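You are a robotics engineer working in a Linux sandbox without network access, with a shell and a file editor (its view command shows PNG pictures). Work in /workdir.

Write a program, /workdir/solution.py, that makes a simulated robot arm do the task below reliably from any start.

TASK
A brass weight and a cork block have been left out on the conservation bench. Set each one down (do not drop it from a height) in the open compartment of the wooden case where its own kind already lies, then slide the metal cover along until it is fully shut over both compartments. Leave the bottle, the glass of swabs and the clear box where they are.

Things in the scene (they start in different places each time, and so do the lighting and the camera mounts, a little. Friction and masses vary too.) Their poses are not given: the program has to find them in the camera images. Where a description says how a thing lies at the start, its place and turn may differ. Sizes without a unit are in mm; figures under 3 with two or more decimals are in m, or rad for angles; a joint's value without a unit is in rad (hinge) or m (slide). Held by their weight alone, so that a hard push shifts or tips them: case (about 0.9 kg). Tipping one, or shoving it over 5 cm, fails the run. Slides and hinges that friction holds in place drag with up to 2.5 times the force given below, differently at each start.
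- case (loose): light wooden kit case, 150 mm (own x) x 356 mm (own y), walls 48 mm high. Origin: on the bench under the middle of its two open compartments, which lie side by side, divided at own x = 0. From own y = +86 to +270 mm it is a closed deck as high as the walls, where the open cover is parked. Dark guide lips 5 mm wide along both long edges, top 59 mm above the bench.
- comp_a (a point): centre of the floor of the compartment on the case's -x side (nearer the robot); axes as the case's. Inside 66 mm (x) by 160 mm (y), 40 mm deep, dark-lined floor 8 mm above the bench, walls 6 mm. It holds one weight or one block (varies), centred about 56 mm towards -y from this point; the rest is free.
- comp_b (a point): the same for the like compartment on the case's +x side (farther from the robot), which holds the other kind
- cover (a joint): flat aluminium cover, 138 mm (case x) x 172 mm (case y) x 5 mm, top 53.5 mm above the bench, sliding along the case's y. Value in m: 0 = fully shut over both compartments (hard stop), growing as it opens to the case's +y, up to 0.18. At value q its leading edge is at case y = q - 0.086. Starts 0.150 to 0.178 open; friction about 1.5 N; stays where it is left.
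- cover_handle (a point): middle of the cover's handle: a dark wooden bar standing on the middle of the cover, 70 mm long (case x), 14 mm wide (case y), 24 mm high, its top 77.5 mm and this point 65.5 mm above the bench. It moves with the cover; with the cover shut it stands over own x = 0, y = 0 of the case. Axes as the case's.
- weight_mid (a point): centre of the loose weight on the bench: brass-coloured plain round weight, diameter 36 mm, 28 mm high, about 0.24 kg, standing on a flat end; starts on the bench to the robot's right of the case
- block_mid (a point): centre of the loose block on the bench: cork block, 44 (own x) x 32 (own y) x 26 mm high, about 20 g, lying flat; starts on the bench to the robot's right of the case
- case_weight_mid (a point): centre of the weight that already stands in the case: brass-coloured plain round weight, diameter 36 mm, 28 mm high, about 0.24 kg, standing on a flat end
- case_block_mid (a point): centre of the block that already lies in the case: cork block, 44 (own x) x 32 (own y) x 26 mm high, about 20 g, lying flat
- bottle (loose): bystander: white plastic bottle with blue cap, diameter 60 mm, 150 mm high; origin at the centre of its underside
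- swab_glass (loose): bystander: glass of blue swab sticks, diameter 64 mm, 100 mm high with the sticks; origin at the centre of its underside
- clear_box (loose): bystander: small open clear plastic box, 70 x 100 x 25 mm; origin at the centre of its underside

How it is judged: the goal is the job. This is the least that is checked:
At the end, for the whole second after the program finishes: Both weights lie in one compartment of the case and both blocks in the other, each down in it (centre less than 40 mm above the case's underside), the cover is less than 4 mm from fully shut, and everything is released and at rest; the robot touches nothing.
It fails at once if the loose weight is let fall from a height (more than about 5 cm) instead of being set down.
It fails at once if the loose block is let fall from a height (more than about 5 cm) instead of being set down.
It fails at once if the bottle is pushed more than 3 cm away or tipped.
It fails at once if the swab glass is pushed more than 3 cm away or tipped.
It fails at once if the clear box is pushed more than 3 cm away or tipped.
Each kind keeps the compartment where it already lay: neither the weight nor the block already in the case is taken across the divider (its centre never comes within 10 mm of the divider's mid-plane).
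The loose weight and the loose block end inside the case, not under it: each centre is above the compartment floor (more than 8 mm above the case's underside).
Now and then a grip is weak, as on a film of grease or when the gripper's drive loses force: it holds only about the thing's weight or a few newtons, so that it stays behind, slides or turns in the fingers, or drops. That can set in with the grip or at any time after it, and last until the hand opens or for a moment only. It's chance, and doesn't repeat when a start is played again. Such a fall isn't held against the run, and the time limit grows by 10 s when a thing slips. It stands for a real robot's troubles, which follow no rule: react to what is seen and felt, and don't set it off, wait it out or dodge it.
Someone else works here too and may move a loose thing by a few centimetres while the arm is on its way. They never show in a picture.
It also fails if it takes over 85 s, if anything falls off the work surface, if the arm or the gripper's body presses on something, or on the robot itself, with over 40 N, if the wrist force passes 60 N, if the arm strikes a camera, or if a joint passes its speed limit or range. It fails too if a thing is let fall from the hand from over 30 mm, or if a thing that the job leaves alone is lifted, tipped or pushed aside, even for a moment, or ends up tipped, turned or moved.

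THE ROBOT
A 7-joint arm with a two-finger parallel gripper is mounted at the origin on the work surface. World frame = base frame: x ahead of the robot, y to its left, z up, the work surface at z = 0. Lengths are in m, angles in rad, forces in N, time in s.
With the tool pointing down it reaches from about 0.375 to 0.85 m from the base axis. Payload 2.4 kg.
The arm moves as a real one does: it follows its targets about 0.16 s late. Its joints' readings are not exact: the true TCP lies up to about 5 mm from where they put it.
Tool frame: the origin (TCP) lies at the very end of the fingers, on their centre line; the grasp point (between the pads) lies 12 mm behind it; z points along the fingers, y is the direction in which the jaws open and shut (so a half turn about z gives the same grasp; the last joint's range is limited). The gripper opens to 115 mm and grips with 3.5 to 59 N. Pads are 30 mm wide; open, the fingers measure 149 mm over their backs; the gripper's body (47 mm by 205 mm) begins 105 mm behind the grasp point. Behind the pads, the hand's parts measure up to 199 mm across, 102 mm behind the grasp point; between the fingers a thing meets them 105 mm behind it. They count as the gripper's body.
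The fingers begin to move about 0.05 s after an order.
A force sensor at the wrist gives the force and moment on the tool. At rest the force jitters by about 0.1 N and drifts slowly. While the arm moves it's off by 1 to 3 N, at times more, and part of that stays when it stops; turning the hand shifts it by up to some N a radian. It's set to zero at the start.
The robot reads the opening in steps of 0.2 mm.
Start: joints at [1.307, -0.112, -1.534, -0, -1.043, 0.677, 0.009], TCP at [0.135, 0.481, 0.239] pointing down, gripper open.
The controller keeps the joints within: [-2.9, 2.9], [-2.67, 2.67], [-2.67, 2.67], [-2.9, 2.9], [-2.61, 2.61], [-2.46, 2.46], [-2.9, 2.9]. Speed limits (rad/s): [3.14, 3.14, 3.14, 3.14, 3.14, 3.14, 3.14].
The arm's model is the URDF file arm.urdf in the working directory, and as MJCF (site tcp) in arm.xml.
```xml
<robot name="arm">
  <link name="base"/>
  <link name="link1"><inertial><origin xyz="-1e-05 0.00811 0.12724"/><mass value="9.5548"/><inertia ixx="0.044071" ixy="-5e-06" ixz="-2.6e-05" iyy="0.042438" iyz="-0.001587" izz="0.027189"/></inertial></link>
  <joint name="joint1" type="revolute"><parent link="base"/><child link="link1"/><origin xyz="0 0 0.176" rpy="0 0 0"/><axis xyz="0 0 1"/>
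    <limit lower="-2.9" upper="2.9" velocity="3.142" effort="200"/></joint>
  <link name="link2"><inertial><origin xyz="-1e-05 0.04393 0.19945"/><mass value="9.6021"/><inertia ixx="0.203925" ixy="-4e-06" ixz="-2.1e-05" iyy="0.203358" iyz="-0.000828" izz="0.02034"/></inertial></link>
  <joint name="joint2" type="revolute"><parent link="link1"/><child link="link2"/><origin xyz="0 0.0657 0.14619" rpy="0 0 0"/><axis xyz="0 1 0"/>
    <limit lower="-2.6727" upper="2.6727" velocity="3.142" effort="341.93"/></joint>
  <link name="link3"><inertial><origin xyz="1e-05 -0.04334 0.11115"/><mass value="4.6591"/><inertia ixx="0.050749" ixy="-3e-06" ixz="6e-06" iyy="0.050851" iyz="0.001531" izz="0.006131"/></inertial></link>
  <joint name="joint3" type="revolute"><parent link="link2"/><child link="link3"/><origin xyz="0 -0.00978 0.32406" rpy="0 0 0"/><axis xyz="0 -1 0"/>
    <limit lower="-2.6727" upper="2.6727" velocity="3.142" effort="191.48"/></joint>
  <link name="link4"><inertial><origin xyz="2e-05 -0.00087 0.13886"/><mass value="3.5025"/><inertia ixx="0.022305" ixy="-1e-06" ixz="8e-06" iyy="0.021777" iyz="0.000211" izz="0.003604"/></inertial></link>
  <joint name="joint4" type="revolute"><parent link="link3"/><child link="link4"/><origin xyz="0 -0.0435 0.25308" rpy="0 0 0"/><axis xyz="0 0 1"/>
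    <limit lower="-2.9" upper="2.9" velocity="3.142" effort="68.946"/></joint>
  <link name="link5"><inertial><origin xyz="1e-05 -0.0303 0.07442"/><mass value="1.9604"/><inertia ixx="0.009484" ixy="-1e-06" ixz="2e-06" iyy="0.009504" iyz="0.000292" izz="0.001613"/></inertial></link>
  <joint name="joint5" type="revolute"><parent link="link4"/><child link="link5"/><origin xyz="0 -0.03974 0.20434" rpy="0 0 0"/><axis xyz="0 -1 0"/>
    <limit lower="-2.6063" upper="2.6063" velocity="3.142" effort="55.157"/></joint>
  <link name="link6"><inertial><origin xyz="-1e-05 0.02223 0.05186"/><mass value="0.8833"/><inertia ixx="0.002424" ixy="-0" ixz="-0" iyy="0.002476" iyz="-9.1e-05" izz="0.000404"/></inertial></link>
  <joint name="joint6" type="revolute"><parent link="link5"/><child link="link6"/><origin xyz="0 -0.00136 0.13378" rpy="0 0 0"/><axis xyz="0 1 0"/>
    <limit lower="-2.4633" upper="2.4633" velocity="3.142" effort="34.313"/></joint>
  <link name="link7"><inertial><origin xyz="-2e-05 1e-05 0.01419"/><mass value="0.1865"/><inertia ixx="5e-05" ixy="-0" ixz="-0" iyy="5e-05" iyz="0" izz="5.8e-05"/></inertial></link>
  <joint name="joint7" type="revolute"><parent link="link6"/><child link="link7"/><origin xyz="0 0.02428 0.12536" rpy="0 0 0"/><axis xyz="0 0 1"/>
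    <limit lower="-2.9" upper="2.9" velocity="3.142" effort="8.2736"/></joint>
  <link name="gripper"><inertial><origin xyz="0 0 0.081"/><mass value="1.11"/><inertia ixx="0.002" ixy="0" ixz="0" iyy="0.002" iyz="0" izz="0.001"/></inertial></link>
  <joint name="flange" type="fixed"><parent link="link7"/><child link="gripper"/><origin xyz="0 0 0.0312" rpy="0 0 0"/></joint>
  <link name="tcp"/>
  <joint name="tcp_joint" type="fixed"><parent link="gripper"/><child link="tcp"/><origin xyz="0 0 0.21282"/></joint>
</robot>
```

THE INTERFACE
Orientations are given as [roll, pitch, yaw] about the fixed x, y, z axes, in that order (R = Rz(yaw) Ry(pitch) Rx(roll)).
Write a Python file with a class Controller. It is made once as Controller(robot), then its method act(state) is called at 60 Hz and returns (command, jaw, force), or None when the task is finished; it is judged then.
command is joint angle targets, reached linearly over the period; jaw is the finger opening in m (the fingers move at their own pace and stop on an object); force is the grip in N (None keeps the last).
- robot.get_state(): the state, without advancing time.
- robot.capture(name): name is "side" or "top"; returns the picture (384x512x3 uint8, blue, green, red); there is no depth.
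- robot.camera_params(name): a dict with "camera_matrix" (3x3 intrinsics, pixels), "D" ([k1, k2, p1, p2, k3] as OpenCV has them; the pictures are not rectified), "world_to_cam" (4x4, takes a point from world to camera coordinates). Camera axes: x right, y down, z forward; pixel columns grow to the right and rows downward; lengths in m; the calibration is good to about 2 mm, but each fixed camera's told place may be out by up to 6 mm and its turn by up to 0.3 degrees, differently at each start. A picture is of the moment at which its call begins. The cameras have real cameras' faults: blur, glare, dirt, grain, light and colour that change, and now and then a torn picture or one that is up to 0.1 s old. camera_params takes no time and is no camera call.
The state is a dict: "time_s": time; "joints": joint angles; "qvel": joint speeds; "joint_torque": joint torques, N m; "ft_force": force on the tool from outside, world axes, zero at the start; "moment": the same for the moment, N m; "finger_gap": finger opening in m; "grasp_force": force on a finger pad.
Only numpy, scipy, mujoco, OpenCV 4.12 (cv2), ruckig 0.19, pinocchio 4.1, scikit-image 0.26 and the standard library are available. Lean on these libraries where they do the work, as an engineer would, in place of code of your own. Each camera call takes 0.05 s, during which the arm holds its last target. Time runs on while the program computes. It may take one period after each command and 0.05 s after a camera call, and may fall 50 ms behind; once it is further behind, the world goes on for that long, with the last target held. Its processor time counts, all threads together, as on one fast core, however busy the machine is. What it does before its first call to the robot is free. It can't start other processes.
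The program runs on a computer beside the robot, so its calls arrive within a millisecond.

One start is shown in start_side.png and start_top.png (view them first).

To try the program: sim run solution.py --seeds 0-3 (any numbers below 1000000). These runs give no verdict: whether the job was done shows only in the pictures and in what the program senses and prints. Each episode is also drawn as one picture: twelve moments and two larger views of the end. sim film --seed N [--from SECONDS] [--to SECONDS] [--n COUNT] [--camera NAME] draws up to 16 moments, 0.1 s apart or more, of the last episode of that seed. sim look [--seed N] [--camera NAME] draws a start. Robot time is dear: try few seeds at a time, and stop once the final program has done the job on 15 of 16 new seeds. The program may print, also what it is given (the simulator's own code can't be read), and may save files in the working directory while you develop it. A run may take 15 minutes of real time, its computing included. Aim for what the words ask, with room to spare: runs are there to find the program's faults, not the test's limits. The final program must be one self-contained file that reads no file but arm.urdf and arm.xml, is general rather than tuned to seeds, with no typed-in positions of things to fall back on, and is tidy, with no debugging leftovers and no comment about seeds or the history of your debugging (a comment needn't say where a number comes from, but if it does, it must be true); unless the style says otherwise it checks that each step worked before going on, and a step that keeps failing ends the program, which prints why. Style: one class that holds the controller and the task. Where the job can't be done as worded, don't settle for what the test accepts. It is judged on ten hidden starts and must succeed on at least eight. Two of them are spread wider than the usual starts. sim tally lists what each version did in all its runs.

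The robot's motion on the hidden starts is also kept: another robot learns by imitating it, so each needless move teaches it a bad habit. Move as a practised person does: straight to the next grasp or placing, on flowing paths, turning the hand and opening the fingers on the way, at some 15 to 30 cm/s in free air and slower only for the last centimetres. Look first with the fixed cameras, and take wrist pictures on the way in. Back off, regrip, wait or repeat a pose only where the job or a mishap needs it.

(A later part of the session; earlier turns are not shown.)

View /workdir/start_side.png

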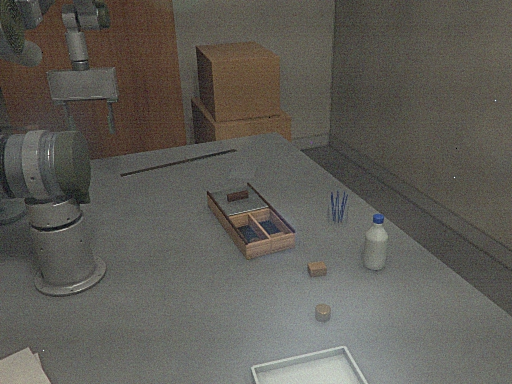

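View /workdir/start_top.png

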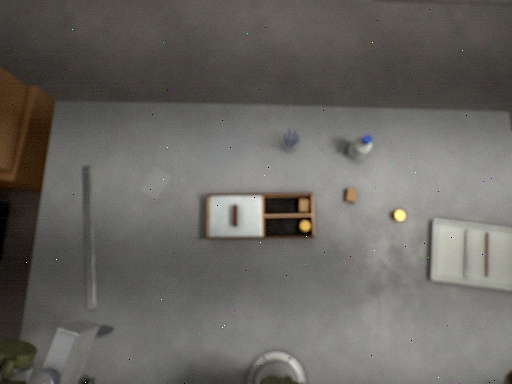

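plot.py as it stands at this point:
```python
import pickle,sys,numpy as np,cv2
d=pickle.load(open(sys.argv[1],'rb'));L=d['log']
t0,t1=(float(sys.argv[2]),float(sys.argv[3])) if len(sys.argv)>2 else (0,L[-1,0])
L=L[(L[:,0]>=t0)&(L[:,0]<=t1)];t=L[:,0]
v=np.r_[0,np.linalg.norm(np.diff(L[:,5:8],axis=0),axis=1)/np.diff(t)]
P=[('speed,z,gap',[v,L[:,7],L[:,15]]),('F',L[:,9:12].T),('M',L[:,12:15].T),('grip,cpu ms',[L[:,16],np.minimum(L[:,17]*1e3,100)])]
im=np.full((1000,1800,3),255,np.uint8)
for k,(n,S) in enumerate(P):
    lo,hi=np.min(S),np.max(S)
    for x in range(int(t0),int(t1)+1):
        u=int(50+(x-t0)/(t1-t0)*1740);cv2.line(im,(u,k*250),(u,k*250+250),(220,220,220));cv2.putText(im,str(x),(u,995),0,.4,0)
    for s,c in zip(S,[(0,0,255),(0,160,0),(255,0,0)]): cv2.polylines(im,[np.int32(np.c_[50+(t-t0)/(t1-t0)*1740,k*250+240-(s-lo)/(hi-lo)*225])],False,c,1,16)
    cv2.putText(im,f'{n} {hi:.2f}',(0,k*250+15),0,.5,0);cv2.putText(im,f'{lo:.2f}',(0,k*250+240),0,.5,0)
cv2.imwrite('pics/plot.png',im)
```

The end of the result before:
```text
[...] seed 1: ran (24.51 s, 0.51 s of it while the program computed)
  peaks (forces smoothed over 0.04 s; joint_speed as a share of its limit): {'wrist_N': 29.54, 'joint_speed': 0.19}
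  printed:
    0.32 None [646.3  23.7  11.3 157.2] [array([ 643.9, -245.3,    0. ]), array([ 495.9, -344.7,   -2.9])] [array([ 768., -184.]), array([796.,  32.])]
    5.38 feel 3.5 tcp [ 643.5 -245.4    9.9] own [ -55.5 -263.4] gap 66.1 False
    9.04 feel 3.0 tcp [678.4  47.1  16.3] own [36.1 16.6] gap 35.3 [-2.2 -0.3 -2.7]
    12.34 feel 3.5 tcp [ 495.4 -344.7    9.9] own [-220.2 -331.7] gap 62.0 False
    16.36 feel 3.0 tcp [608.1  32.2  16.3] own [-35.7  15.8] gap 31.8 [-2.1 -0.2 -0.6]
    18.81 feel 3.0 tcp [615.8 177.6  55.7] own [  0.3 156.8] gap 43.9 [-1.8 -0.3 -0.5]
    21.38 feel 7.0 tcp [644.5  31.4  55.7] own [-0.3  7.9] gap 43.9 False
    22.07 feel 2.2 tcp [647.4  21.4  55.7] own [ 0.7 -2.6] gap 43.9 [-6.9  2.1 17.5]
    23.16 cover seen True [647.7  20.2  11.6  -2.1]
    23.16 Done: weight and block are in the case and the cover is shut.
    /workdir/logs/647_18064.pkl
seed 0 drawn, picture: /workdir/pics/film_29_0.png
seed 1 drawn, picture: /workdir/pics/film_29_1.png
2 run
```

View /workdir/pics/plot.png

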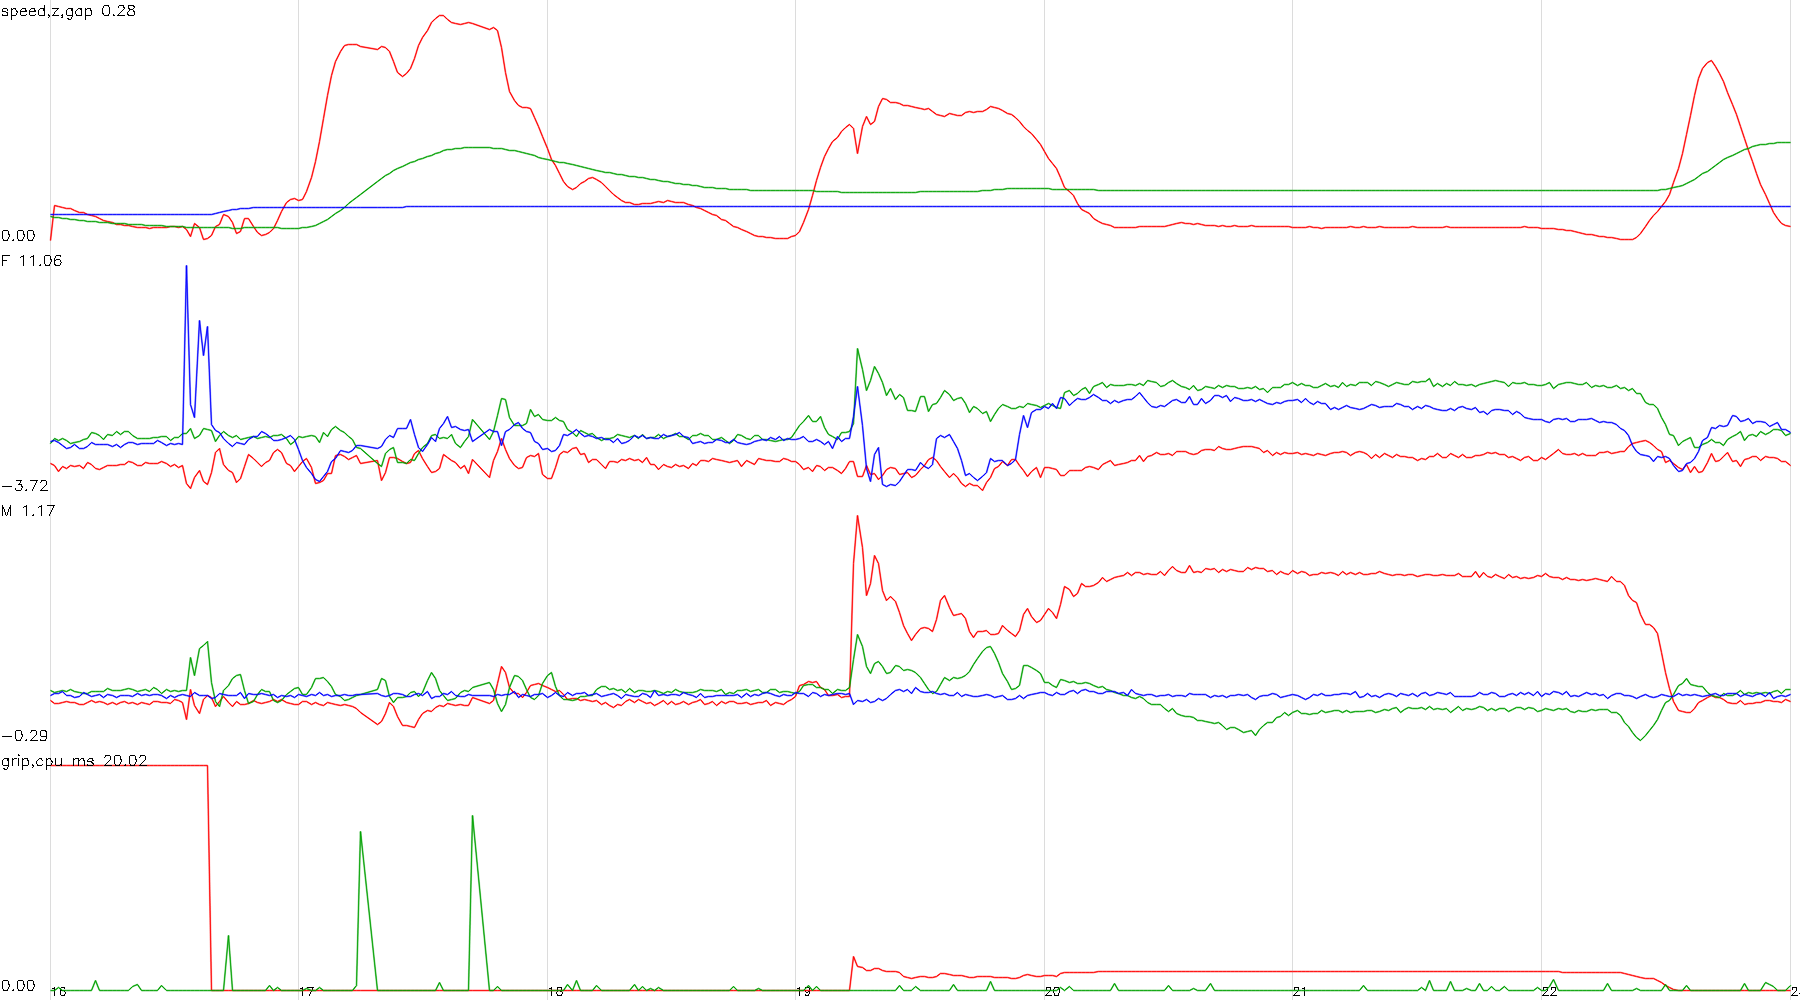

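```bash
cd /workdir; python3 plot.py logs/647_18064.pkl 18 23.2; cp pics/plot.png pics/plot1.png; python3 plot.py logs/503_18066.pkl 12 22.3
```

View /workdir/pics/plot1.png

View /workdir/pics/plot.png

View /workdir/pics/film_29_0.png

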